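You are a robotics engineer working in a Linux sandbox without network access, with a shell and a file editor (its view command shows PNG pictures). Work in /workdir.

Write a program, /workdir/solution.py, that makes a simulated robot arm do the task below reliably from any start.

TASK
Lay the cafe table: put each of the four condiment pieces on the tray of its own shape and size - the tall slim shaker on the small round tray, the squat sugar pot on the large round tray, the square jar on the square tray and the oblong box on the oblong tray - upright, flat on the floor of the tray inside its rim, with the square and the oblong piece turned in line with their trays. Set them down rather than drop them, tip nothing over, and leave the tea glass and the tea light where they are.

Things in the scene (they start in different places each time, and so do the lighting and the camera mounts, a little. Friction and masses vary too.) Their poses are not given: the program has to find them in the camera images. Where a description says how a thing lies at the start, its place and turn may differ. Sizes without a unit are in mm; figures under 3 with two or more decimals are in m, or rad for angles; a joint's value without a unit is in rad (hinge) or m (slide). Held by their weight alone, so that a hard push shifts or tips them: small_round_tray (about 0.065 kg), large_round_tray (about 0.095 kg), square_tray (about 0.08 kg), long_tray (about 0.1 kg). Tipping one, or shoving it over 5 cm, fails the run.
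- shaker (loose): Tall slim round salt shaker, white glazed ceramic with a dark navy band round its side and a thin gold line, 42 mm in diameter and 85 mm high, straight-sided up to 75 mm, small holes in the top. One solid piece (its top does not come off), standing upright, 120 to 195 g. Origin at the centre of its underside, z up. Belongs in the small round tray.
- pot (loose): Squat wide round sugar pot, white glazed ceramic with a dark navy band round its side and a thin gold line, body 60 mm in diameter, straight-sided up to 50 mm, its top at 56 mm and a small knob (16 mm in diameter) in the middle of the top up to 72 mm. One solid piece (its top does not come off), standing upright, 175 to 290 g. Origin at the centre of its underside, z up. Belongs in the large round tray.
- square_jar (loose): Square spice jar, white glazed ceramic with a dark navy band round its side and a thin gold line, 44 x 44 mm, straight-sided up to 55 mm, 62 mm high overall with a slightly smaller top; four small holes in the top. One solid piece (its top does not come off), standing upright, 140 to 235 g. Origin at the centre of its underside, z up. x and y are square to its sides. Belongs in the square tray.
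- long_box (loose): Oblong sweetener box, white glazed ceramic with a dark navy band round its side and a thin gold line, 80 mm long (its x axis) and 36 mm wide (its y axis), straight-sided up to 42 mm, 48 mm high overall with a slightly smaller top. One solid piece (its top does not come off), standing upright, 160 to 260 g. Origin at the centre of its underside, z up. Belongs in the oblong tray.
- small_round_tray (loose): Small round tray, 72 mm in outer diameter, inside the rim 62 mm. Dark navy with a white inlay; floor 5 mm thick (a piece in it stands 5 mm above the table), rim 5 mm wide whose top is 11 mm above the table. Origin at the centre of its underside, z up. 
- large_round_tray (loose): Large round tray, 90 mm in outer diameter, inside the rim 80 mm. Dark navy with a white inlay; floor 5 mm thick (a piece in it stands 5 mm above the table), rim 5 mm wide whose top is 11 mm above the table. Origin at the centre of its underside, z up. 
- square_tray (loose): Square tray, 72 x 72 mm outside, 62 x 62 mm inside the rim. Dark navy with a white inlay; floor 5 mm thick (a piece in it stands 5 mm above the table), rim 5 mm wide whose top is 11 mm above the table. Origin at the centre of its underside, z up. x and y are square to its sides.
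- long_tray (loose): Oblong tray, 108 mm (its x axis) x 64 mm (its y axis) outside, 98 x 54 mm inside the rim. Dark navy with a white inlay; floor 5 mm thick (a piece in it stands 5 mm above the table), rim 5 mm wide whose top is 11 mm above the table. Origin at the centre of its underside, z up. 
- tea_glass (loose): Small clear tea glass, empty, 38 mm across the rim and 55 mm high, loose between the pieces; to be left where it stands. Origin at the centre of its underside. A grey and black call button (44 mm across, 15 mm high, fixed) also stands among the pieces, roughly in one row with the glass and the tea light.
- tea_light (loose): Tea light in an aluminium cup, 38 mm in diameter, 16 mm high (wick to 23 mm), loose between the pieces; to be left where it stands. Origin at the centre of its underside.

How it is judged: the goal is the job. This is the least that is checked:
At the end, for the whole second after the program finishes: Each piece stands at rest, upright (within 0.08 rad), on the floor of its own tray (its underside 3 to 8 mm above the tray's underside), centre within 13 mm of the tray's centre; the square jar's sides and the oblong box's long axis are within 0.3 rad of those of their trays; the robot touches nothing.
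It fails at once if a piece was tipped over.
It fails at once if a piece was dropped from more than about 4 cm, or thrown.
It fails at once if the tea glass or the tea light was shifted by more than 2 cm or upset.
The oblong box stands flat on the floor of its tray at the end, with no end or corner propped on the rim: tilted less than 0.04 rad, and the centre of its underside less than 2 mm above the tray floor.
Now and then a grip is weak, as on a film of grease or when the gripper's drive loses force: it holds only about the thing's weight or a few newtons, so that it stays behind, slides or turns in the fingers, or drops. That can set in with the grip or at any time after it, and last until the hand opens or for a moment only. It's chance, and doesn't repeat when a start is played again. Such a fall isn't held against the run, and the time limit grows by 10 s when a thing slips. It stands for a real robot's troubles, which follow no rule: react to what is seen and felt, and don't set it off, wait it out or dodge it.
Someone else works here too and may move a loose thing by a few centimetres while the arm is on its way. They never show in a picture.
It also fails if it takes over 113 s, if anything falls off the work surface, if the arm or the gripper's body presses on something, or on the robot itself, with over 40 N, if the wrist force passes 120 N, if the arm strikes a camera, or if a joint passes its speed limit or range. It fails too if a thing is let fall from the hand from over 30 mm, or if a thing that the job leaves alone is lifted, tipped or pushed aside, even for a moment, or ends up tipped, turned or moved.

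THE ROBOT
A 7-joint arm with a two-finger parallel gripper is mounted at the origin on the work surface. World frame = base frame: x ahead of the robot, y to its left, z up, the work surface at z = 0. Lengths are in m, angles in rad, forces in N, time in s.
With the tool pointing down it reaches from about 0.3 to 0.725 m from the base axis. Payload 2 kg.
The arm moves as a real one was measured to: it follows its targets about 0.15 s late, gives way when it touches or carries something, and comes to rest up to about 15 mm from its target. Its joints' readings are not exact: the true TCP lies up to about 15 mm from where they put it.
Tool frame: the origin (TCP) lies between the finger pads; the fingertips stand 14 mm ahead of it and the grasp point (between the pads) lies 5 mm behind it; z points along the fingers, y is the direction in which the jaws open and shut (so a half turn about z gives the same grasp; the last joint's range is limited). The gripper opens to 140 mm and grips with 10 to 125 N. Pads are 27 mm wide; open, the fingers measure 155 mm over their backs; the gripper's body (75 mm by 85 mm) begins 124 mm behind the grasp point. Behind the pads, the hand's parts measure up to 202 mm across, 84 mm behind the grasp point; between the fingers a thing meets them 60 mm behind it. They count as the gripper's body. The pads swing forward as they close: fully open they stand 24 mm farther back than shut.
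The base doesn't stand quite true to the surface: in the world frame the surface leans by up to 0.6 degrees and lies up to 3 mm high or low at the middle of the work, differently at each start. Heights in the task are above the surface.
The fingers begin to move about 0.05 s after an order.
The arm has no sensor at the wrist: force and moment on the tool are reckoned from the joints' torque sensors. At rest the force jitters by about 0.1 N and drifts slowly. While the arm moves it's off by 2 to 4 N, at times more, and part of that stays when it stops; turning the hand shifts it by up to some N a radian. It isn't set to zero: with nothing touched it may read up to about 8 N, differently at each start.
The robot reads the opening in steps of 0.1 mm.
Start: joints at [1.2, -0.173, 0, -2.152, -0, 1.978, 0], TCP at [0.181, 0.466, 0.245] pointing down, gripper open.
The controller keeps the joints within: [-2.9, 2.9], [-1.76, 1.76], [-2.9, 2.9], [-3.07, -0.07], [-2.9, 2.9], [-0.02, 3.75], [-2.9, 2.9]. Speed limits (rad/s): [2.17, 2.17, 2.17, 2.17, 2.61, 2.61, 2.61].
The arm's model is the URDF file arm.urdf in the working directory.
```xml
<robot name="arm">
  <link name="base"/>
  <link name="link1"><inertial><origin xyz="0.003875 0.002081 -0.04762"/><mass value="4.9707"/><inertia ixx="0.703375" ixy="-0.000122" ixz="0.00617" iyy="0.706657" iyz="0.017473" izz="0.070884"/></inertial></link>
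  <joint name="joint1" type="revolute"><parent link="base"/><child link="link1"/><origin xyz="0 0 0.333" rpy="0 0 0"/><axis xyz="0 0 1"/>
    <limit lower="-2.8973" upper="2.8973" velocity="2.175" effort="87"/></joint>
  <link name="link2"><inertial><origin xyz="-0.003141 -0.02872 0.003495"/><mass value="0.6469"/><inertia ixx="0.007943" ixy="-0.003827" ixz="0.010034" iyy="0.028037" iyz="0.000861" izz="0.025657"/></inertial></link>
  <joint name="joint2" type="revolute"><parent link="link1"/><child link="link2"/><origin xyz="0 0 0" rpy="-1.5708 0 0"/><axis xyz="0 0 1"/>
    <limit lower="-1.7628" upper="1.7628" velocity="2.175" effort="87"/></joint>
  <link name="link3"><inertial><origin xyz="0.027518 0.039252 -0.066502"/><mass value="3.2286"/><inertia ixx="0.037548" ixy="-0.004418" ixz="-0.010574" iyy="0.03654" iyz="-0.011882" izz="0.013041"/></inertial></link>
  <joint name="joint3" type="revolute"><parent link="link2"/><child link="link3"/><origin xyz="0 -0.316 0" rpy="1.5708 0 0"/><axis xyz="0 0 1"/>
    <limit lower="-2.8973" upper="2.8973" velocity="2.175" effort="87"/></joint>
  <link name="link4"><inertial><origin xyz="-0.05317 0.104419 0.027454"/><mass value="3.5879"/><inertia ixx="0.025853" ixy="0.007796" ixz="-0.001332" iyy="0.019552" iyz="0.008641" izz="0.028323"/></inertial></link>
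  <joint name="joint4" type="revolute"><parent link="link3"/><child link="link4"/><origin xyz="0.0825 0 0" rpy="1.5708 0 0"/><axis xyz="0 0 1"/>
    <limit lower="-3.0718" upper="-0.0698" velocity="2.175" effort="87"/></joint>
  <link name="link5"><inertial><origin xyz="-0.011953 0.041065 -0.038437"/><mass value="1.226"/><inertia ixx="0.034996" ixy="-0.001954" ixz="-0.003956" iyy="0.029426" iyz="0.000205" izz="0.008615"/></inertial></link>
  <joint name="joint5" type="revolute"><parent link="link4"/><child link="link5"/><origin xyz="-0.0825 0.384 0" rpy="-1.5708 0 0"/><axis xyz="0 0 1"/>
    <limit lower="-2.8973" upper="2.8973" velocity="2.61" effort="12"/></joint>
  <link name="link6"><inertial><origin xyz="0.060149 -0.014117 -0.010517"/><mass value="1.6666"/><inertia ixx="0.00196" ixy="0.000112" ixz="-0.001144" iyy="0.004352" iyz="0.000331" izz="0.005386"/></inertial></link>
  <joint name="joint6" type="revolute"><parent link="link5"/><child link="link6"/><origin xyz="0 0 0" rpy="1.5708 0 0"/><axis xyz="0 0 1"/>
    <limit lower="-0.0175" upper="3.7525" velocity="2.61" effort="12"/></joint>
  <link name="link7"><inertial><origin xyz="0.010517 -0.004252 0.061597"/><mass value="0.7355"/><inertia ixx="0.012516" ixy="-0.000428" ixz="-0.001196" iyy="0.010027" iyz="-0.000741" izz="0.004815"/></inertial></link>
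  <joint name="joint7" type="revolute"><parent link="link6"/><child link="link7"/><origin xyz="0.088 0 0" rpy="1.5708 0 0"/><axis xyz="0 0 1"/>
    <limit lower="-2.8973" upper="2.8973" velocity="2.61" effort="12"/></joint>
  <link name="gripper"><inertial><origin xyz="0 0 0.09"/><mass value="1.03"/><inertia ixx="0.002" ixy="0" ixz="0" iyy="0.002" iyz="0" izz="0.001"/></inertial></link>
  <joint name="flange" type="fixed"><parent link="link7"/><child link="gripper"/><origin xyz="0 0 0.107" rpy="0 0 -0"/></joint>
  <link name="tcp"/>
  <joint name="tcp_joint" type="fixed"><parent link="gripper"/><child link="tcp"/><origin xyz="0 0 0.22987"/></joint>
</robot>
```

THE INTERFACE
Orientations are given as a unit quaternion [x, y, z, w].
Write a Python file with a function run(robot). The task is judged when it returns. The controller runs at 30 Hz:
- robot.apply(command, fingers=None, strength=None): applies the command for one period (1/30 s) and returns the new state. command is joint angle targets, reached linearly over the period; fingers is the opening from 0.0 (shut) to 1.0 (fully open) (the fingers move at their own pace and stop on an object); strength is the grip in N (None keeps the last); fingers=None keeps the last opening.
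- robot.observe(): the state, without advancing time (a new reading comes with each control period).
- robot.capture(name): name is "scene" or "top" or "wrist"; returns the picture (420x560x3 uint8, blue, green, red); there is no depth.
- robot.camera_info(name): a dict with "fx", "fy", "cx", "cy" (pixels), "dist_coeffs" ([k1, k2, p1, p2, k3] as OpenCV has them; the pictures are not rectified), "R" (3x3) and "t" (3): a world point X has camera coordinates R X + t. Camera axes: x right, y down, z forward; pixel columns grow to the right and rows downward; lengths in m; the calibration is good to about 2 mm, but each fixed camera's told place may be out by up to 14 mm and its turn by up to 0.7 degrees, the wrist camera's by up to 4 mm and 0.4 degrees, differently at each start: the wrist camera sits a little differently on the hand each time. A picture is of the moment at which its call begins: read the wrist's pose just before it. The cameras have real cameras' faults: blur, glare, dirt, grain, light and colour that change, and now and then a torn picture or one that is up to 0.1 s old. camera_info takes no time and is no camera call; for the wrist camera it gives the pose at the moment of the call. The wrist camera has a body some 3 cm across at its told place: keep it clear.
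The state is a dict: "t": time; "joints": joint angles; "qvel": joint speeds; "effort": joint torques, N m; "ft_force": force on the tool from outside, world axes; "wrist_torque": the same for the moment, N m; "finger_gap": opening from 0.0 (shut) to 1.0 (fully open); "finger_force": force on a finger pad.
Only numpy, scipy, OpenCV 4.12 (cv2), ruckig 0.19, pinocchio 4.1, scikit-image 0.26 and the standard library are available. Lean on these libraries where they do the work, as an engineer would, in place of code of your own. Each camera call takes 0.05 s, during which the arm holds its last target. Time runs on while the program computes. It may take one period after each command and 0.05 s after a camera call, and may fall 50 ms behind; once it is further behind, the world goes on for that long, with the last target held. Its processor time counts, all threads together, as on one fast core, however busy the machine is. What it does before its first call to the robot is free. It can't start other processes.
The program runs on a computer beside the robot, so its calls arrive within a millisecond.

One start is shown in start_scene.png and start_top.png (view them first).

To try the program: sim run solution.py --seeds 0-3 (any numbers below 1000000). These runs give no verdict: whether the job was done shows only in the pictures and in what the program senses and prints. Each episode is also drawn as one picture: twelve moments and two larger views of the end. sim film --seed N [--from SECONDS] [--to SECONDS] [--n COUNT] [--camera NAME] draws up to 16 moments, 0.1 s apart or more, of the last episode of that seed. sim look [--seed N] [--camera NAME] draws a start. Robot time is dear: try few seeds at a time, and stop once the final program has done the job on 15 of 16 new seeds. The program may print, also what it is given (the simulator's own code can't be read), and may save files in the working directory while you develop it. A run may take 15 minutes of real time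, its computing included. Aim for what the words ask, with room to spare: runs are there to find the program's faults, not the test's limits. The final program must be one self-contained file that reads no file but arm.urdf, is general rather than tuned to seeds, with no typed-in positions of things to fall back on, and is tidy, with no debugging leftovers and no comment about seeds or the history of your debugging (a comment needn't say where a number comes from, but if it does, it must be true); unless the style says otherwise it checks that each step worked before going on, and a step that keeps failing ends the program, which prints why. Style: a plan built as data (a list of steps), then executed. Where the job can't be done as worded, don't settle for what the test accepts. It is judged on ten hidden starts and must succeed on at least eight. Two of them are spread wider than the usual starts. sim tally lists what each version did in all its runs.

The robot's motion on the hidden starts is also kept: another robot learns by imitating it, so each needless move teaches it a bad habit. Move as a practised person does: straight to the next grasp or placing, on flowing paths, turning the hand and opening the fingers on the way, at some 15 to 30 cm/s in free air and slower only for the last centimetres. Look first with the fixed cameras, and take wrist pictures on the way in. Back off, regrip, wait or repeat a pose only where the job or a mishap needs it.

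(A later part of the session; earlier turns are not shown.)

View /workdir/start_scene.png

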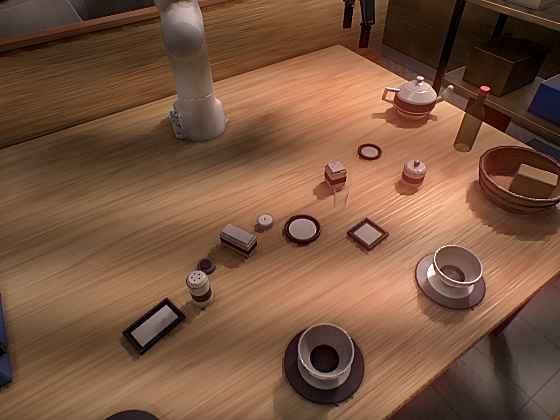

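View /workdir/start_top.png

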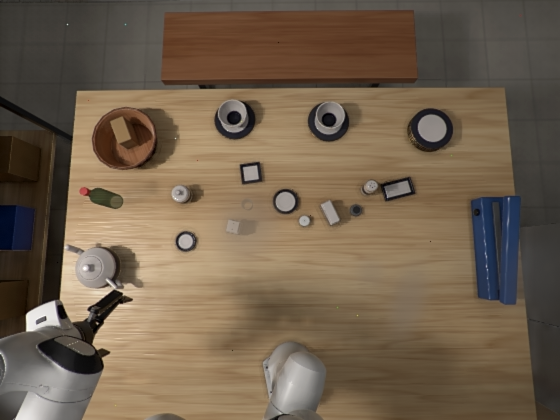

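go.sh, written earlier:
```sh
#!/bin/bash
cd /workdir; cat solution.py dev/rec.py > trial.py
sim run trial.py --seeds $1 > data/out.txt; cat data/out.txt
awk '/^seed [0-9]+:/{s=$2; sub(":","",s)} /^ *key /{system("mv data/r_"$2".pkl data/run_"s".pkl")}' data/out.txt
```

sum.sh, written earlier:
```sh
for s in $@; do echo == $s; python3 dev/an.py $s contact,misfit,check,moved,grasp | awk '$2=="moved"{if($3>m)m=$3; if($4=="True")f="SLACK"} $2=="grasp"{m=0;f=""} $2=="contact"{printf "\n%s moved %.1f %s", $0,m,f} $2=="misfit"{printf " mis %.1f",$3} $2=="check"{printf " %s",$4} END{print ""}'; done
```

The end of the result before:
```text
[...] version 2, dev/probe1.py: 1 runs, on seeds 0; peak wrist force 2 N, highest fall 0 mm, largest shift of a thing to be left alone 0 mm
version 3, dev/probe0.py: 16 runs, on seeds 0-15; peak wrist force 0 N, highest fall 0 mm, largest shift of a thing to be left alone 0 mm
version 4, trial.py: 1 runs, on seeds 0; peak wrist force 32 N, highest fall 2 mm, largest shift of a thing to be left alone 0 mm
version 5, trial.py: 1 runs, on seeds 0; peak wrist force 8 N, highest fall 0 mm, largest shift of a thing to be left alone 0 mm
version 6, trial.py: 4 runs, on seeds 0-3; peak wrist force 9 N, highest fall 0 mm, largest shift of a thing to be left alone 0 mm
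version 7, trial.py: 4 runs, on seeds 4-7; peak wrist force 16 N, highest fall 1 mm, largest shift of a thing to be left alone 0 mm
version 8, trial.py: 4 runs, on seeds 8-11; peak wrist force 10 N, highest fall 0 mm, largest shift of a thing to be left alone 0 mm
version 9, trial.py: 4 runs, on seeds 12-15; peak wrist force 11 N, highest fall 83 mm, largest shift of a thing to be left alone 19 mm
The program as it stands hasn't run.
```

```bash
cd /workdir && sed -n 283,304p solution.py; echo ......; sed -n 811,884p solution.py
```

```text
            moves = (view.project(centre + shifts) - view.project(centre)).astype(np.float32)
            pixels = view.project(transform(pose, points)).astype(np.float32)[:, None] + moves
            match, seen = view.sample(view.directions, pixels, channel, normals)
            score = score + weight @ match / np.maximum(weight @ seen, 0.3 * weight.sum()) / len(views)
        i = np.argmax(score)
        if score[i] > best[0]:
            best = score[i], pin.SE3(pose.rotation, pose.translation + shifts[i])
    return best


@dataclass
class Fit:
    pose: pin.SE3
    score: float      # how well the pictures bear out the edges that are in sight, up to 1
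    visible: float    # the share of the edges that are in sight


def refine(shape, pose, views, spread, reaches=(5, 3, 2)):
    """Gauss-Newton fit of a thing's edges to those in the pictures. spread is the doubt about
    the given pose: shifts along the frame's axes, then turns about them. Bloom, which moves
    all of a channel's edges alike, is solved for as well."""
    prior, pivot = pose, shape.side * UP
......
    def wrist_view(self, first_of_load=False):
        """A wrist view with the fingers and their load masked. It keeps track of the load."""
        view, hand = self.arm.picture()
        self.last_picture = self.arm.time
        hidden = [transform(hand, body) for body in finger_bodies(self.arm.gap)]
        if self.load:
            self.watch_load(view.without([]), hand, first_of_load)
            hidden.append(SHAPES[self.load.name].body(hand * self.load.pose))
        return view.without(hidden, 3)

    def watch_load(self, view, hand, first):
        """Measures the piece in the hand, where it can slide along the pads and turn between them."""
        load, shape = self.load, SHAPES[self.load.name]
        view.extrinsic = view.extrinsic * hand
        spread = [8 * MM, 3 * MM, 8 * MM, 0.005, 0.04, 0.02 if shape.period else 1e-4]
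        fit = locate(shape, [load.pose], view, spread, 8 * MM if first else 4 * MM)
        if fit.score < 0.5 or fit.score < 0.7 and load.felt_slack:
            lid = upright(*load.pose.act(shape.side * UP))
            guesses = [upright(0, 0, slide) * lid * pin.exp6(np.r_[0, 0, 0, 0, turn, 0]) * lid.inverse() * load.pose
                       for slide in np.array([0, -10, 10, 20, 32, 46]) * MM for turn in (0, -0.3, -0.15, 0.15, 0.3)]
            other = refine(shape, search(shape, guesses, [view], 7.5 * MM, 1.5 * MM)[1], [view], spread)
            fit = other if other.score > fit.score + 0.12 else fit
        # The lid's outline is the surest sign: unless it has moved in the picture, the piece has not.
        before, now = (view.project(transform(pose, shape.ring(shape.side)[0])) for pose in (load.pose, fit.pose))
        moved = norm(now - before, axis=1).mean() > (3 if load.felt_slack else 6)
        dbg('held', load.name, fit.score, fit, view, load.pose)
        dbg('moved', norm(now - before, axis=1).mean(), load.felt_slack)
        if fit.score > 0.5 and (first or moved):
            load.pose, load.slid = fit.pose, not first

    def grip_is_weak(self):
        return self.load.slid or self.arm.state["finger_force"] < GRIP_FORCE / 2

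    def feel_grip(self):
        """Raises a mishap if the fingers have closed on nothing."""
        load, force = self.load, self.arm.state["finger_force"]
        if not load:
            return
        load.felt_slack |= force < 0.88 * GRIP_FORCE
        if self.arm.gap < load.gap - 4 * MM and force < 2:
            self.load, self.poses[load.name] = None, self.arm.pose * load.pose
            raise Mishap(f"the {load.name} slipped out of the fingers", [Step("find", load.name), *steps_for(load.name)])

    def carry_on(self, focus, look=True):
        """Lets the motion go on for a period, with a wrist picture when one is due.
        Returns whether the focus was measured, or None if no picture was taken."""
        measured = None
        if look and self.picture_due():
            measured = focus in self.table.update(self.wrist_view(), focus)
        else:
            self.arm.tick()
        self.feel_grip()
        return measured

    # ---- moving

    def travel(self, focus, aim, radius, arc, opening=None):
        """Rises, crosses over and sinks towards the focus in one sweep, looking on the way.
        aim() gives the tool's goal, and how far below the TCP the hand or its load ends.
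        Returns as soon as the hand is lined up, without stopping it."""
        arm, table, start = self.arm, self.table, self.arm.time
        crossing = confirmed = False
        misses, slope = 0, 0.45
        while True:
            goal, below = aim()
            here, way = arm.pose.translation, goal[:2] - arm.reference[:2]
            gate = SHAPES[focus].body(self.poses[focus])[:, 2].max() + below + 12 * MM
            if not crossing and arm.reference[2] > table.clear_height(here, goal, radius, climb=0.5) + below:
                crossing = True
                arm.level.speed = SPEED * max(np.abs(way).max() / max(norm(way), MM), 0.7)
                arm.turn.speed = np.clip(abs(goal[3] - arm.reference[3]) / (0.8 * norm(way) / SPEED + 0.1), 0.5, 1.25)
                if arm.reference[2] > gate + arc:
                    arc = arm.reference[2] - gate
                    slope = min(slope, arc / max(norm(way), MM))
```

```bash
cd /workdir && cat > /tmp/e.py <<'E'
import sys; sys.path.insert(0,'/workdir/dev')
from ed import Ed
e=Ed()
e.rep("np.percentile(values, 85)) < 0.2\n","np.percentile(values, 85)) < 0.42\n")
e.rep("        arm.wait(0.3)\n        wrist","        arm.wait(0.5)\n        wrist")
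e.rep("""                fits.append(locate(shape, guesses, view, standing(shape, 3 * MM), 27 * MM, 3 * MM))
                dbg('find', name, fits[-1].score, fits[-1], view, self.poses[name])
        best = max(fits, key=lambda fit: fit.score * min(fit.visible / 0.6, 1))
        if best.score < 0.66:
            raise Mishap(f"the {name} is not to be seen standing anywhere")
""","""                fits.append((locate(shape, guesses, view, standing(shape, 3 * MM), 27 * MM, 3 * MM), view))
                dbg('find', name, fits[-1][0].score, fits[-1][0], view, self.poses[name])
        best, view = max(fits, key=lambda pair: pair[0].score * min(pair[0].visible / 0.6, 1))
        if best.score < 0.66 or shape.kind == "piece" and not shows_lid(shape, best.pose, view):
            raise Mishap(f"the {name} is not to be seen standing anywhere")
""")
e.save()
E
python3 /tmp/e.py; dev/go.sh 16-19; bash dev/sum.sh 16 17 18 19; python3 dev/speed.py 16 17 18 19
```

```text
seed 16: ran (29.31 s, 0.92 s of it while the program computed)
  peaks (forces smoothed over 0.04 s; joint_speed as a share of its limit): {'wrist_N': 9.24, 'joint_speed': 0.45}; upsets: ['shaker was moved 20 mm at 3.7 s']
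  printed:
    The table is laid after 27.6 s
    key 82759
seed 17: ran (27.22 s, 0.97 s of it while the program computed)
  peaks (forces smoothed over 0.04 s; joint_speed as a share of its limit): {'wrist_N': 9.79, 'joint_speed': 0.54}
  printed:
    The table is laid after 25.5 s
    key 24255
seed 18: ran (29.06 s, 1.06 s of it while the program computed)
  peaks (forces smoothed over 0.04 s; joint_speed as a share of its limit): {'wrist_N': 8.91, 'joint_speed': 0.59}; upsets: ['shaker was moved 35 mm at 5.5 s']
  printed:
    The table is laid after 27.3 s
    key 8821
seed 19: ran (29.26 s, 1.01 s of it while the program computed)
  peaks (forces smoothed over 0.04 s; joint_speed as a share of its limit): {'wrist_N': 8.25, 'joint_speed': 0.53}
  printed:
    The table is laid after 27.5 s
    key 98168
seed 16 drawn, picture: /workdir/pics/film_41_16.png
seed 17 drawn, picture: /workdir/pics/film_41_17.png
seed 18 drawn, picture: /workdir/pics/film_41_18.png
seed 19 drawn, picture: /workdir/pics/film_41_19.png
4 run
== 16

 8.55 contact long_box [-1.1 -0.7 -0.4] [ 2.8 -1.3  5.7] moved 2.0  mis -8.0 s0.66 mis -7.7
14.58 contact pot [-1.  -0.3  1.9] [ 7.2 -2.1  6. ] moved 1.6  mis -8.9 s0.87 mis -8.6
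21.10 contact shaker [ 0.2 -1.2  2.3] [ 3.5 -6.6  2.6] moved 3.1  mis -8.8 s0.87 mis -6.4
26.68 contact square_jar [ 0.7 -0.1 -3.5] [ 9.7 -1.9  6. ] moved 1.8  mis -8.3 s0.81 mis -6.1 mis -3.7 mis -7.4 mis -7.6
== 17

 6.24 contact shaker [ 0.8 -0.1 -0.6] [  4.7 -12.2   4.9] moved 3.3  mis -9.1 s0.92 mis -7.3
11.79 contact square_jar [-0.4  0.4 -5.4] [  2.1 -12.1  10.9] moved 2.4  mis -8.4 s0.67 mis -8.1
18.96 contact long_box [-0.8 -0.2 -0.4] [ -0.4 -11.7   5. ] moved 3.2  mis -8.1 s0.65 mis -7.1
24.52 contact pot [-0.3 -0.5 -0.7] [ 1.1 -7.4  4.6] moved 1.8  mis -9.4 s0.81 mis -6.6 mis -9.0 mis -7.5
== 18

 7.08 contact pot [-1.3  0.6  1.4] [-5.9 -9.   8.5] moved 2.1  mis -8.5 s0.86 mis -9.0
13.73 contact shaker [ 1.   0.5 -0.4] [-3.8 -8.   4. ] moved 2.3  mis -8.9 s0.94 mis -6.9
20.35 contact square_jar [-0.5 -0.7 -3.8] [  0.5 -14.8   7.3] moved 3.1  mis -8.2 s0.67 mis -7.5
26.50 contact long_box [-0.5  0.1  0.8] [ -4.6 -15.8   5.1] moved 2.0  mis -8.5 s0.68 mis -8.5 mis -9.3 mis -7.4
== 19

 7.77 contact long_box [-0.4  0.2 -2.2] [  3.4 -13.7   4.6] moved 2.5  mis -8.4 s0.77 mis -7.1
13.85 contact square_jar [ 0.8  0.1 -1.5] [ 9.9 -5.5  1.9] moved 3.4  mis -8.1 s0.78 mis -7.0
20.62 contact shaker [ 0.3  0.6 -2.1] [ -3.1 -10.7   0.4] moved 6.0  mis -9.3 s0.96 mis -6.7
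26.50 contact pot [-0.3 -0.2 -2.3] [  0.3 -12.4   1.8] moved 3.9  mis -9.6 s0.87 mis -9.0 mis -7.1
```

View /workdir/pics/sp.png

View /workdir/pics/film_41_18.png

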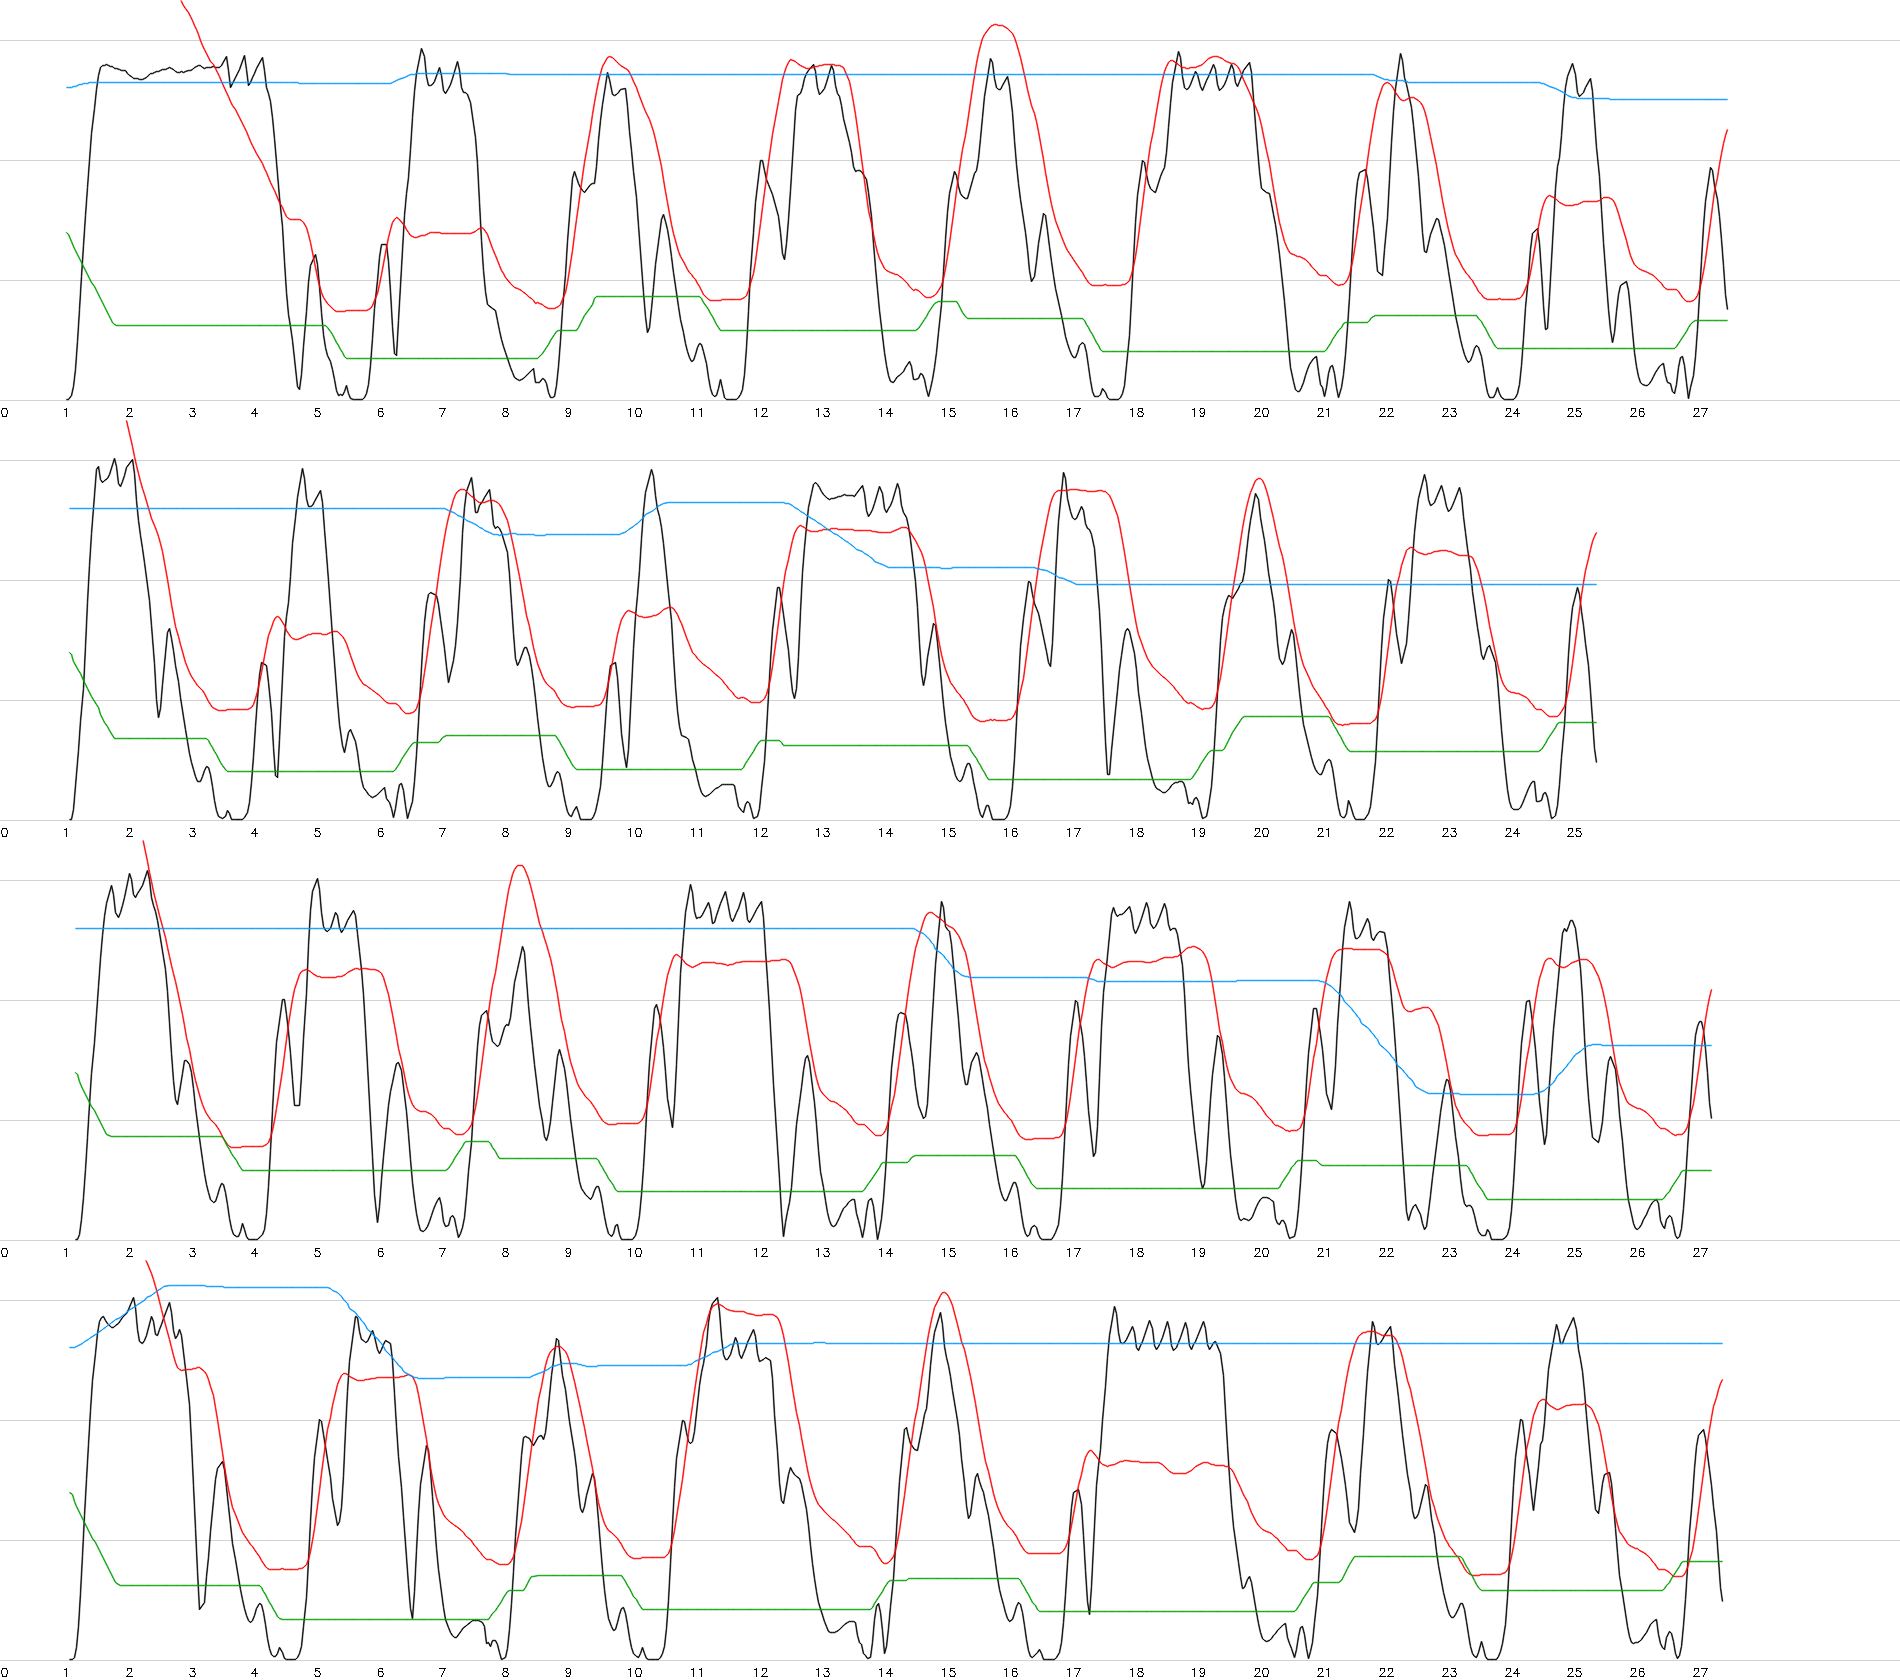

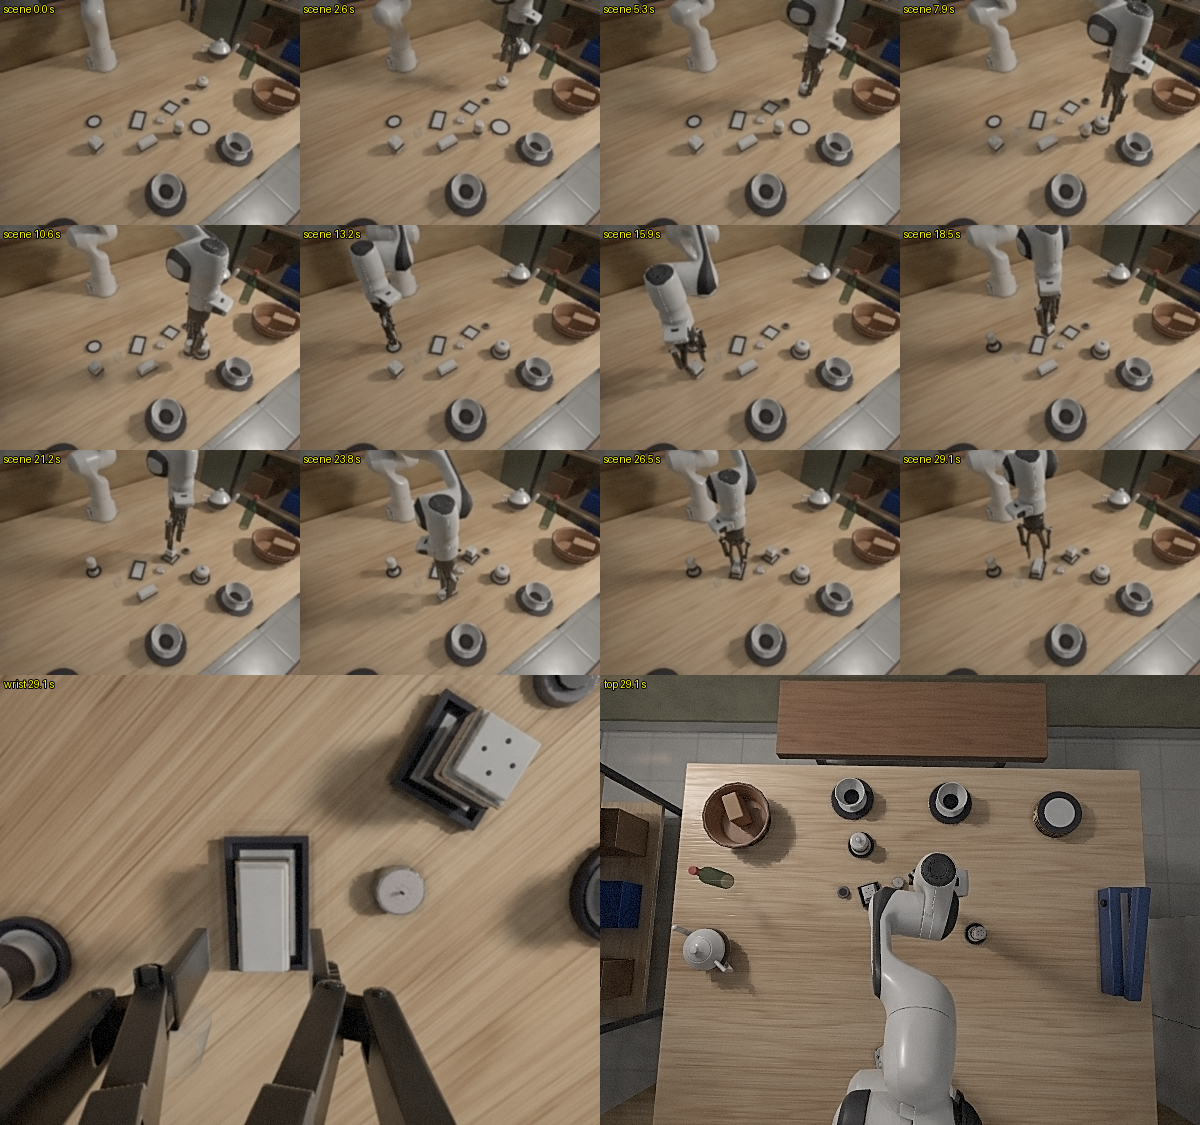

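```bash
cd /workdir && cp solution.py dev/solution_dbg.py && cat > /tmp/e.py <<'E'
import sys,re; sys.path.insert(0,'/workdir/dev')
from ed import Ed
e=Ed()
e.rep("""            if len(fits) == 2:
                dbg('misfit', misfit(piece, fits[piece], fits[tray]) * 1000)
""","")
e.s=re.sub(r"(?m)^ *dbg\(.*\n","",e.s)
e.save()
E
python3 /tmp/e.py; grep -n "dbg\|seed" solution.py; awk 'length>120{print FILENAME":"FNR": "length": "$0}' solution.py; python3 -m pyflakes solution.py 2>&1 | head; sim --help; sim run --help
```

```text
solution.py:315: 123:             slope, seen = view.sample(view.slopes, pixels[:, None] + normals[:, None] * offsets[:, None], channel, normals)
solution.py:343: 122:     u, v = np.clip(np.round(view.project(transform(pose, points))), 0, np.array(view.clear.shape[::-1]) - 1).astype(int).T
solution.py:487: 132:         now.current_position, now.current_velocity, now.current_acceleration = np.round(self.path.at_time(self.elapsed), 9).tolist()
solution.py:571: 131:         self.reference = np.concatenate([glide.advance(self.pace * dt) for glide in (self.level, self.lift, self.turn, self.tilt)])
solution.py:579: 127:         self.pace += 0.5 * (min(1.0, self.pace * 0.6 / (np.max(np.abs(speeds) / self.model.velocityLimit) + 1e-6)) - self.pace)
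solution.py:764: 123:         common[2] = 0.35 * np.average(shifts[:, 2], weights=[1.0 if SHAPES[name].kind == "tray" else 0.3 for name in sure])
solution.py:848: 121:             raise Mishap(f"the {load.name} slipped out of the fingers", [Step("find", load.name), *steps_for(load.name)])
solution.py:881: 126:             height = max(table.clear_height(here, goal, radius, focus) + below + HEADROOM, gate + min(arc, slope * norm(way)))
solution.py:889: 122:             if crossing and confirmed and norm(way) < funnel and np.abs(goal[3:] - arm.reference[3:]).max() < 12 * funnel:
solution.py:951: 139:         if np.any(np.abs(aim()[0] - arm.reference) > [4 * MM, 4 * MM, 0.06, 0.08, 0.05]) or arm.wanted_opening < grasp.width + FINGER_ROOM:
solution.py:975: 126:             raise Mishap(f"the fingers closed to {arm.gap / MM:.0f} mm, not on the {piece}", [Step("find", piece), self.step])
solution.py:1005: 126:         release, chosen_for = choose_release(piece, self.poses, arm.reference[3], turn_in_hand, load.gap)[1], self.poses[tray]
solution.py:1017: 131:             return np.r_[(pose.translation - hanging.translation)[:2], pose.translation[2] + TRAY_FLOOR + below, yaw, pitch], below
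solution.py:1021: 132:             if (self.grip_is_weak() and norm(spot - self.poses[tray].translation[:2]) > 0.12 and abs(tilt_in_hand(load.pose)) < 0.15
solution.py:1022: 127:                     and all(distance_to(SHAPES[name], pose, spot) > carry_radius(piece) for name, pose in self.poses.items())):
solution.py:1060: 134:             places = [*view.without(table.bodies(name)).blobs(table.drift[2] + shape.height / 2, 3), self.poses[name].translation[:2]]
usage: sim [-h] {run,look,film,tally} ...

positional arguments:
  {run,look,film,tally}

options:
  -h, --help            show this help message and exit
usage: sim run [-h] [--seeds SEEDS] [--film] program

positional arguments:
  program

options:
  -h, --help     show this help message and exit
  --seeds SEEDS
  --film
```

```bash
cd /workdir && cat > /tmp/e.py <<'E'
import sys,re; sys.path.insert(0,'/workdir/dev')
from ed import Ed
e=Ed()
e.rep("""            slope, seen = view.sample(view.slopes, pixels[:, None] + normals[:, None] * offsets[:, None], channel, normals)
""","""            across = pixels[:, None] + normals[:, None] * offsets[:, None]
            slope, seen = view.sample(view.slopes, across, channel, normals)
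""")
e.rep("""    u, v = np.clip(np.round(view.project(transform(pose, points))), 0, np.array(view.clear.shape[::-1]) - 1).astype(int).T
""","""    pixels = np.round(view.project(transform(pose, points))).astype(int)
    u, v = np.clip(pixels, 0, np.array(view.clear.shape[::-1]) - 1).T
""")
e.rep("""        now = self.input
        now.current_position, now.current_velocity, now.current_acceleration = np.round(self.path.at_time(self.elapsed), 9).tolist()
""","""        now, state = self.input, np.round(self.path.at_time(self.elapsed), 9).tolist()
        now.current_position, now.current_velocity, now.current_acceleration = state
""")
e.rep("""        self.turn, self.tilt = Glide([yaw], 4.0, 1.0), Glide([pitch], 2.0, 0.7)
""","""        self.turn, self.tilt = Glide([yaw], 4.0, 1.0), Glide([pitch], 2.0, 0.7)
        self.glides = self.level, self.lift, self.turn, self.tilt
""")
e.rep("for glide in (self.level, self.lift, self.turn, self.tilt)])","for glide in self.glides])")
e.rep("for glide in (self.level, self.lift, self.turn, self.tilt):","for glide in self.glides:")
e.rep("""        self.pace += 0.5 * (min(1.0, self.pace * 0.6 / (np.max(np.abs(speeds) / self.model.velocityLimit) + 1e-6)) - self.pace)
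""","""        share_of_limit = np.max(np.abs(speeds) / self.model.velocityLimit) + 1e-6
        self.pace += 0.5 * (min(1.0, self.pace * 0.6 / share_of_limit) - self.pace)
""")
e.rep("""        common[2] = 0.35 * np.average(shifts[:, 2], weights=[1.0 if SHAPES[name].kind == "tray" else 0.3 for name in sure])
""","""        trust = [1.0 if SHAPES[name].kind == "tray" else 0.3 for name in sure]
        common[2] = 0.35 * np.average(shifts[:, 2], weights=trust)
""")
e.rep("""            raise Mishap(f"the {load.name} slipped out of the fingers", [Step("find", load.name), *steps_for(load.name)])
""","""            raise Mishap(f"the {load.name} slipped out of the fingers",
                         [Step("find", load.name), *steps_for(load.name)])
""")
e.rep("""            height = max(table.clear_height(here, goal, radius, focus) + below + HEADROOM, gate + min(arc, slope * norm(way)))
            arm.lift.aim(height)
""","""            safe = table.clear_height(here, goal, radius, focus) + below + HEADROOM
            arm.lift.aim(max(safe, gate + min(arc, slope * norm(way))))
""")
e.rep("""            if crossing and confirmed and norm(way) < funnel and np.abs(goal[3:] - arm.reference[3:]).max() < 12 * funnel:
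""","""            lined_up = norm(way) < funnel and np.abs(goal[3:] - arm.reference[3:]).max() < 12 * funnel
            if crossing and confirmed and lined_up:
""")
e.rep("""        if np.any(np.abs(aim()[0] - arm.reference) > [4 * MM, 4 * MM, 0.06, 0.08, 0.05]) or arm.wanted_opening < grasp.width + FINGER_ROOM:
""","""        around_it = np.all(np.abs(aim()[0] - arm.reference) <= [4 * MM, 4 * MM, 0.06, 0.08, 0.05])
        if not around_it or arm.wanted_opening < grasp.width + FINGER_ROOM:
""")
e.rep("""            raise Mishap(f"the fingers closed to {arm.gap / MM:.0f} mm, not on the {piece}", [Step("find", piece), self.step])
""","""            raise Mishap(f"the fingers closed to {arm.gap / MM:.0f} mm, not on the {piece}",
                         [Step("find", piece), self.step])
""")
e.rep("""        release, chosen_for = choose_release(piece, self.poses, arm.reference[3], turn_in_hand, load.gap)[1], self.poses[tray]
""","""        _, release = choose_release(piece, self.poses, arm.reference[3], turn_in_hand, load.gap)
        chosen_for = self.poses[tray]
""")
e.rep("""            return np.r_[(pose.translation - hanging.translation)[:2], pose.translation[2] + TRAY_FLOOR + below, yaw, pitch], below
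""","""            x, y, _ = pose.translation - hanging.translation
            return np.r_[x, y, pose.translation[2] + TRAY_FLOOR + below, yaw, pitch], below
""")
e.rep("""            if (self.grip_is_weak() and norm(spot - self.poses[tray].translation[:2]) > 0.12 and abs(tilt_in_hand(load.pose)) < 0.15
                    and all(distance_to(SHAPES[name], pose, spot) > carry_radius(piece) for name, pose in self.poses.items())):
                raise Mishap(f"the {piece} is slipping", [Step("put_down", piece), Step("pick", piece), self.step])
""","""            far_to_go = norm(spot - self.poses[tray].translation[:2]) > 0.12
            if self.grip_is_weak() and far_to_go and abs(tilt_in_hand(load.pose)) < 0.15:
                room = min(distance_to(SHAPES[name], pose, spot) for name, pose in self.poses.items())
                if room > carry_radius(piece):
                    raise Mishap(f"the {piece} is slipping", [Step("put_down", piece), Step("pick", piece), self.step])
""")
e.rep("""            places = [*view.without(table.bodies(name)).blobs(table.drift[2] + shape.height / 2, 3), self.poses[name].translation[:2]]
            for place in places:
""","""            strays = view.without(table.bodies(name)).blobs(table.drift[2] + shape.height / 2, 3)
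            for place in [*strays, self.poses[name].translation[:2]]:
""")
e.rep("""            if forces[-1] > np.median(forces) + (3.5 if above < 12 * MM else 7) or above < -16 * MM:
                break
        arm.lift.aim(arm.pose.translation[2])
""","""            push = forces[-1] - np.median(forces)
            if above < -16 * MM or above < 25 * MM and push > (3.5 if above < 12 * MM else 7):
                arm.lift.aim(arm.pose.translation[2])
                return
            if push > 10:
                break
        raise Mishap(f"the {self.load.name} met something on the way down")
""")
e.rep("""        self.load = None
        self.last_picture""","""        self.step = self.load = None
        self.last_picture""")
e.rep("""    def pick(self, piece):
""","""    def pick(self, piece):
        \"\"\"Goes to the piece, grips it and begins to lift it.\"\"\"
""")
e.rep("""    def place(self, piece):
""","""    def place(self, piece):
        \"\"\"Carries the piece to its tray and sets it down, allowing for how it hangs in the hand.\"\"\"
""")
e.save()
E
python3 /tmp/e.py; awk 'length>120{print FNR": "length}' solution.py; python3 -c "import solution"; sed -n 905,1125p solution.py
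```

```text
    def rise(self, height):
        """Lifts the hand straight up, and returns when it is nearly there."""
        self.arm.lift.aim(max(height, self.arm.reference[2]))
        while self.arm.reference[2] < height - 3 * MM:
            self.arm.tick()

    def lower_load(self, aim, focus):
        """Lowers the load until it is felt to stand."""
        arm, forces, start, first_goal = self.arm, deque(maxlen=12), self.arm.time, aim()[0]
        while arm.time - start < 5:
            goal, _ = aim()
            above = arm.pose.translation[2] - goal[2]
            if norm((goal - first_goal)[:2]) > 8 * MM:
                raise Mishap(f"the {self.load.name} is no longer over its place")
            arm.aim(goal)
            arm.lift.run_at(-np.clip(2.6 * (arm.reference[2] - goal[2]), 0.028, 0.15))
            self.carry_on(focus, above > 12 * MM)
            forces.append(arm.state["ft_force"][2])
            push = forces[-1] - np.median(forces)
            if above < -16 * MM or above < 25 * MM and push > (3.5 if above < 12 * MM else 7):
                arm.lift.aim(arm.pose.translation[2])
                return
            if push > 10:
                break
        raise Mishap(f"the {self.load.name} met something on the way down")

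    def let_go(self, level):
        """Opens the fingers, leaving the load on a surface at this height."""
        arm, load = self.arm, self.load
        pose = arm.pose * load.pose
        self.load, self.poses[load.name] = None, upright(*pose.translation[:2], level, yaw_of(pose))
        arm.opening = arm.gap
        arm.fingers(load.gap + 2 * FINGER_ROOM - 2 * MM, 0.08)
        for _ in range(15):
            if arm.gap < load.gap + 12 * MM:
                arm.tick()

    # ---- the steps

    def do(self, step):
        self.step = step
        getattr(self, step.action)(step.piece)

    def pick(self, piece):
        """Goes to the piece, grips it and begins to lift it."""
        arm, shape = self.arm, SHAPES[piece]
        self.table.laid.discard(piece)
        grasp, chosen_for = choose_grasp(piece, self.poses, arm.reference[3]), self.poses[piece]

        def aim():
            nonlocal grasp, chosen_for
            pose = self.poses[piece]
            if apart(pose, chosen_for) > 0.02:
                grasp, chosen_for = choose_grasp(piece, self.poses, grasp.yaw), pose
            yaw = grasp.yaw + wrap(yaw_of(pose) - yaw_of(chosen_for), shape.period)
            z = pose.translation[2] + TIP_HEIGHT[piece] + tip_ahead(grasp.width)
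            return np.r_[pose.translation[:2], z, yaw, 0.0], tip_ahead(grasp.width)

        around_it = np.all(np.abs(aim()[0] - arm.reference) <= [4 * MM, 4 * MM, 0.06, 0.08, 0.05])
        if not around_it or arm.wanted_opening < grasp.width + FINGER_ROOM:
            self.travel(piece, aim, grasp.width / 2 + 40 * MM, REACH_ARC, lambda: grasp.width + 2 * FINGER_ROOM)
        forces, start, first_goal = deque(maxlen=10), arm.time, aim()[0]
        while arm.time - start < 3:
            goal, _ = aim()
            above, off = arm.pose.translation[2] - goal[2], norm(goal[:2] - arm.pose.translation[:2])
            if above < 9 * MM and off < 4 * MM:
                break
            arm.aim(goal)
            if arm.reference[2] - goal[2] > 12 * MM:
                arm.lift.run_at(-np.clip(2.4 * (arm.reference[2] - goal[2]) + 0.01, 0, 0.15))
            else:
                arm.lift.aim(goal[2])
            self.carry_on(piece, above > 0.02)
            forces.append(arm.state["ft_force"][2])
            if forces[-1] > np.median(forces) + 7 or norm((goal - first_goal)[:2]) > 11 * MM:
                raise Mishap(f"the way down to the {piece} was not clear", [Step("find", piece), self.step])
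        arm.lift.aim(goal[2])
        arm.fingers(grasp.width - 14 * MM, 0.09)
        gaps = deque([np.inf] * 3, maxlen=3)
        while arm.opening > arm.wanted_opening or gaps[0] - gaps[-1] > 0.3 * MM:
            arm.tick()
            gaps.append(arm.gap)
        if abs(arm.gap - grasp.width) > 5 * MM:
            raise Mishap(f"the fingers closed to {arm.gap / MM:.0f} mm, not on the {piece}",
                         [Step("find", piece), self.step])
        self.load = Load(piece, arm.pose.actInv(self.poses.pop(piece)), arm.gap)
        # The lift begins straight up, and a picture shows whether the piece comes along.
        base = arm.pose.translation[2]
        clear = self.table.clear_height(arm.reference, self.poses[TRAY_OF[piece]].translation, carry_radius(piece))
        arm.lift.aim(base + max(clear - self.table.drift[2] + HEADROOM, 23 * MM + CARRY_ARC))
        self.wrist_view(first_of_load=True)
        while arm.pose.translation[2] < base + 8 * MM and not self.grip_is_weak() and arm.time - start < 6:
            self.carry_on(piece, look=False)
        self.wrist_view()
        if self.grip_is_weak():
            raise Mishap(f"the grip on the {piece} is weak", [Step("put_down", piece), self.step])

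    def put_down(self, piece):
        """Sets the piece down at once and opens the hand, ready for a new grip."""
        arm, load, level = self.arm, self.load, self.table.drift[2]
        arm.halt()
        spot, yaw = arm.level.stopping_point, arm.turn.stopping_point

        def aim():
            below = arm.pose.translation[2] - SHAPES[piece].body(arm.pose * load.pose)[:, 2].min()
            return np.r_[spot, level + below, yaw, 0.0], below

        if arm.pose.translation[2] - aim()[0][2] > 8 * MM:
            self.lower_load(aim, TRAY_OF[piece])
        self.let_go(level)

    def place(self, piece):
        """Carries the piece to its tray and sets it down, allowing for how it hangs in the hand."""
        arm, load, tray, shape = self.arm, self.load, TRAY_OF[piece], SHAPES[piece]
        turn_in_hand = yaw_of(arm.pose * load.pose) - yaw_of(arm.pose)
        _, release = choose_release(piece, self.poses, arm.reference[3], turn_in_hand, load.gap)
        chosen_for = self.poses[tray]

        def aim():
            nonlocal release, chosen_for
            pose = self.poses[tray]
            if apart(pose, chosen_for) > 0.02:
                release, chosen_for = choose_release(piece, self.poses, release, turn_in_hand, load.gap)[1], pose
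            tilt = tilt_in_hand(load.pose)
            pitch = np.clip(-tilt, -0.45, 0.45) if abs(tilt) > 0.1 else 0.0
            yaw = release + wrap(yaw_of(pose) - yaw_of(tool_pose(0, 0, 0, release, pitch) * load.pose), shape.period)
            hanging = tool_pose(0, 0, 0, yaw, pitch) * load.pose
            below = -shape.body(hanging)[:, 2].min()
            x, y, _ = pose.translation - hanging.translation
            return np.r_[x, y, pose.translation[2] + TRAY_FLOOR + below, yaw, pitch], below

        def aim_unless_slipping():
            spot = arm.level.stopping_point
            far_to_go = norm(spot - self.poses[tray].translation[:2]) > 0.12
            if self.grip_is_weak() and far_to_go and abs(tilt_in_hand(load.pose)) < 0.15:
                room = min(distance_to(SHAPES[name], pose, spot) for name, pose in self.poses.items())
                if room > carry_radius(piece):
                    raise Mishap(f"the {piece} is slipping", [Step("put_down", piece), Step("pick", piece), self.step])
            return aim()

        self.travel(tray, aim_unless_slipping, carry_radius(piece), CARRY_ARC)
        self.lower_load(aim, tray)
        if misfit(piece, arm.pose * load.pose, self.poses[tray]) > -2 * MM:
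            raise Mishap(f"the {piece} came down too near the rim")
        self.let_go(self.poses[tray].translation[2] + TRAY_FLOOR)
        self.table.laid.add(piece)

    def check(self, piece):
        """Looks at the piece on its tray while the hand rises from it."""
        arm, shape, tray = self.arm, SHAPES[piece], self.poses[TRAY_OF[piece]]
        top = tray.translation[2] + TRAY_FLOOR + shape.height + tip_ahead(arm.gap)
        arm.lift.aim(top + REACH_ARC)
        while arm.reference[2] < top - 15 * MM:
            arm.tick()
        for _ in range(3):
            view = self.wrist_view()
            fit = locate(shape, [self.poses[piece]], view, standing(shape, 8 * MM), 10 * MM)
            if fit.score > 0.5 and misfit(piece, fit.pose, tray) < 0:
                return
        raise Mishap(f"the {piece} does not stand inside its tray", [Step("find", piece), *steps_for(piece)])

    def find(self, name):
        """Rises for an overview, and looks for a thing that is not where it should be."""
        arm, table, shape = self.arm, self.table, SHAPES[name]
        arm.halt()
        if not self.load:
            arm.fingers(max(arm.gap, shape.width) + FINGER_ROOM, 0.1)
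        self.rise(table.drift[2] + 0.15)
        arm.wait(0.5)
        wrist = self.wrist_view()
        views = [wrist] + [view.without(arm.bodies()) for view in table.align(fixed_views(arm.robot, 1))]
        fits = []
        for view in views:
            view = view.without(table.bodies(name, *(names_of("tray") if shape.kind == "piece" else ())), 1)
            strays = view.without(table.bodies(name)).blobs(table.drift[2] + shape.height / 2, 3)
            for place in [*strays, self.poses[name].translation[:2]]:
                guesses = all_turns(shape, upright(*place, table.drift[2]))
                fits.append((locate(shape, guesses, view, standing(shape, 3 * MM), 27 * MM, 3 * MM), view))
        best, view = max(fits, key=lambda pair: pair[0].score * min(pair[0].visible / 0.6, 1))
        if best.score < 0.66 or shape.kind == "piece" and not shows_lid(shape, best.pose, view):
            raise Mishap(f"the {name} is not to be seen standing anywhere")
        self.poses[name] = best.pose
        table.sightings.clear()

    def inspect(self, _):
        """A last look with the fixed cameras, in case something was moved after it was laid."""
        arm, table = self.arm, self.table
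        self.rise(table.clear_height(arm.reference, arm.reference, 0.06) + tip_ahead(arm.gap) + HEADROOM)
        arm.wait(0.2)
        scene = table.align(fixed_views(arm.robot, 1))[1].without(arm.bodies())
        for piece, tray in TRAY_OF.items():
            fits = {}
            for name in (piece, tray):
                shape = SHAPES[name]
                view = scene.without(table.bodies(name, tray), 1)
                fit = locate(shape, all_turns(shape, self.poses[name]), view, standing(shape), 45 * MM, 3 * MM)
                if fit.score > 0.7 and fit.visible > (0.7 if name == piece else 0.2):
                    fits[name] = fit.pose
            if len(fits) == 2 and misfit(piece, fits[piece], fits[tray]) > 3 * MM:
                self.poses.update(fits)
                raise Mishap(f"the {piece} is off its tray", [*steps_for(piece), self.step])


def run(robot):
    arm = Arm(robot)
    for tries_left in (2, 1, 0):
        try:
            views = fixed_views(robot, 3)
            table = Table(survey(views), views)
            break
        except Mishap as mishap:
            if not tries_left:
                print(f"Giving up: {mishap}")
                return
    worker, plan, failures = Worker(arm, table), deque(make_plan(table.poses, arm.pose)), Counter()
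    while plan:
        step = plan.popleft()
        try:
            worker.do(step)
        except Mishap as mishap:
            print(f"{arm.time:.1f} s, {step.action}: {mishap}")
```

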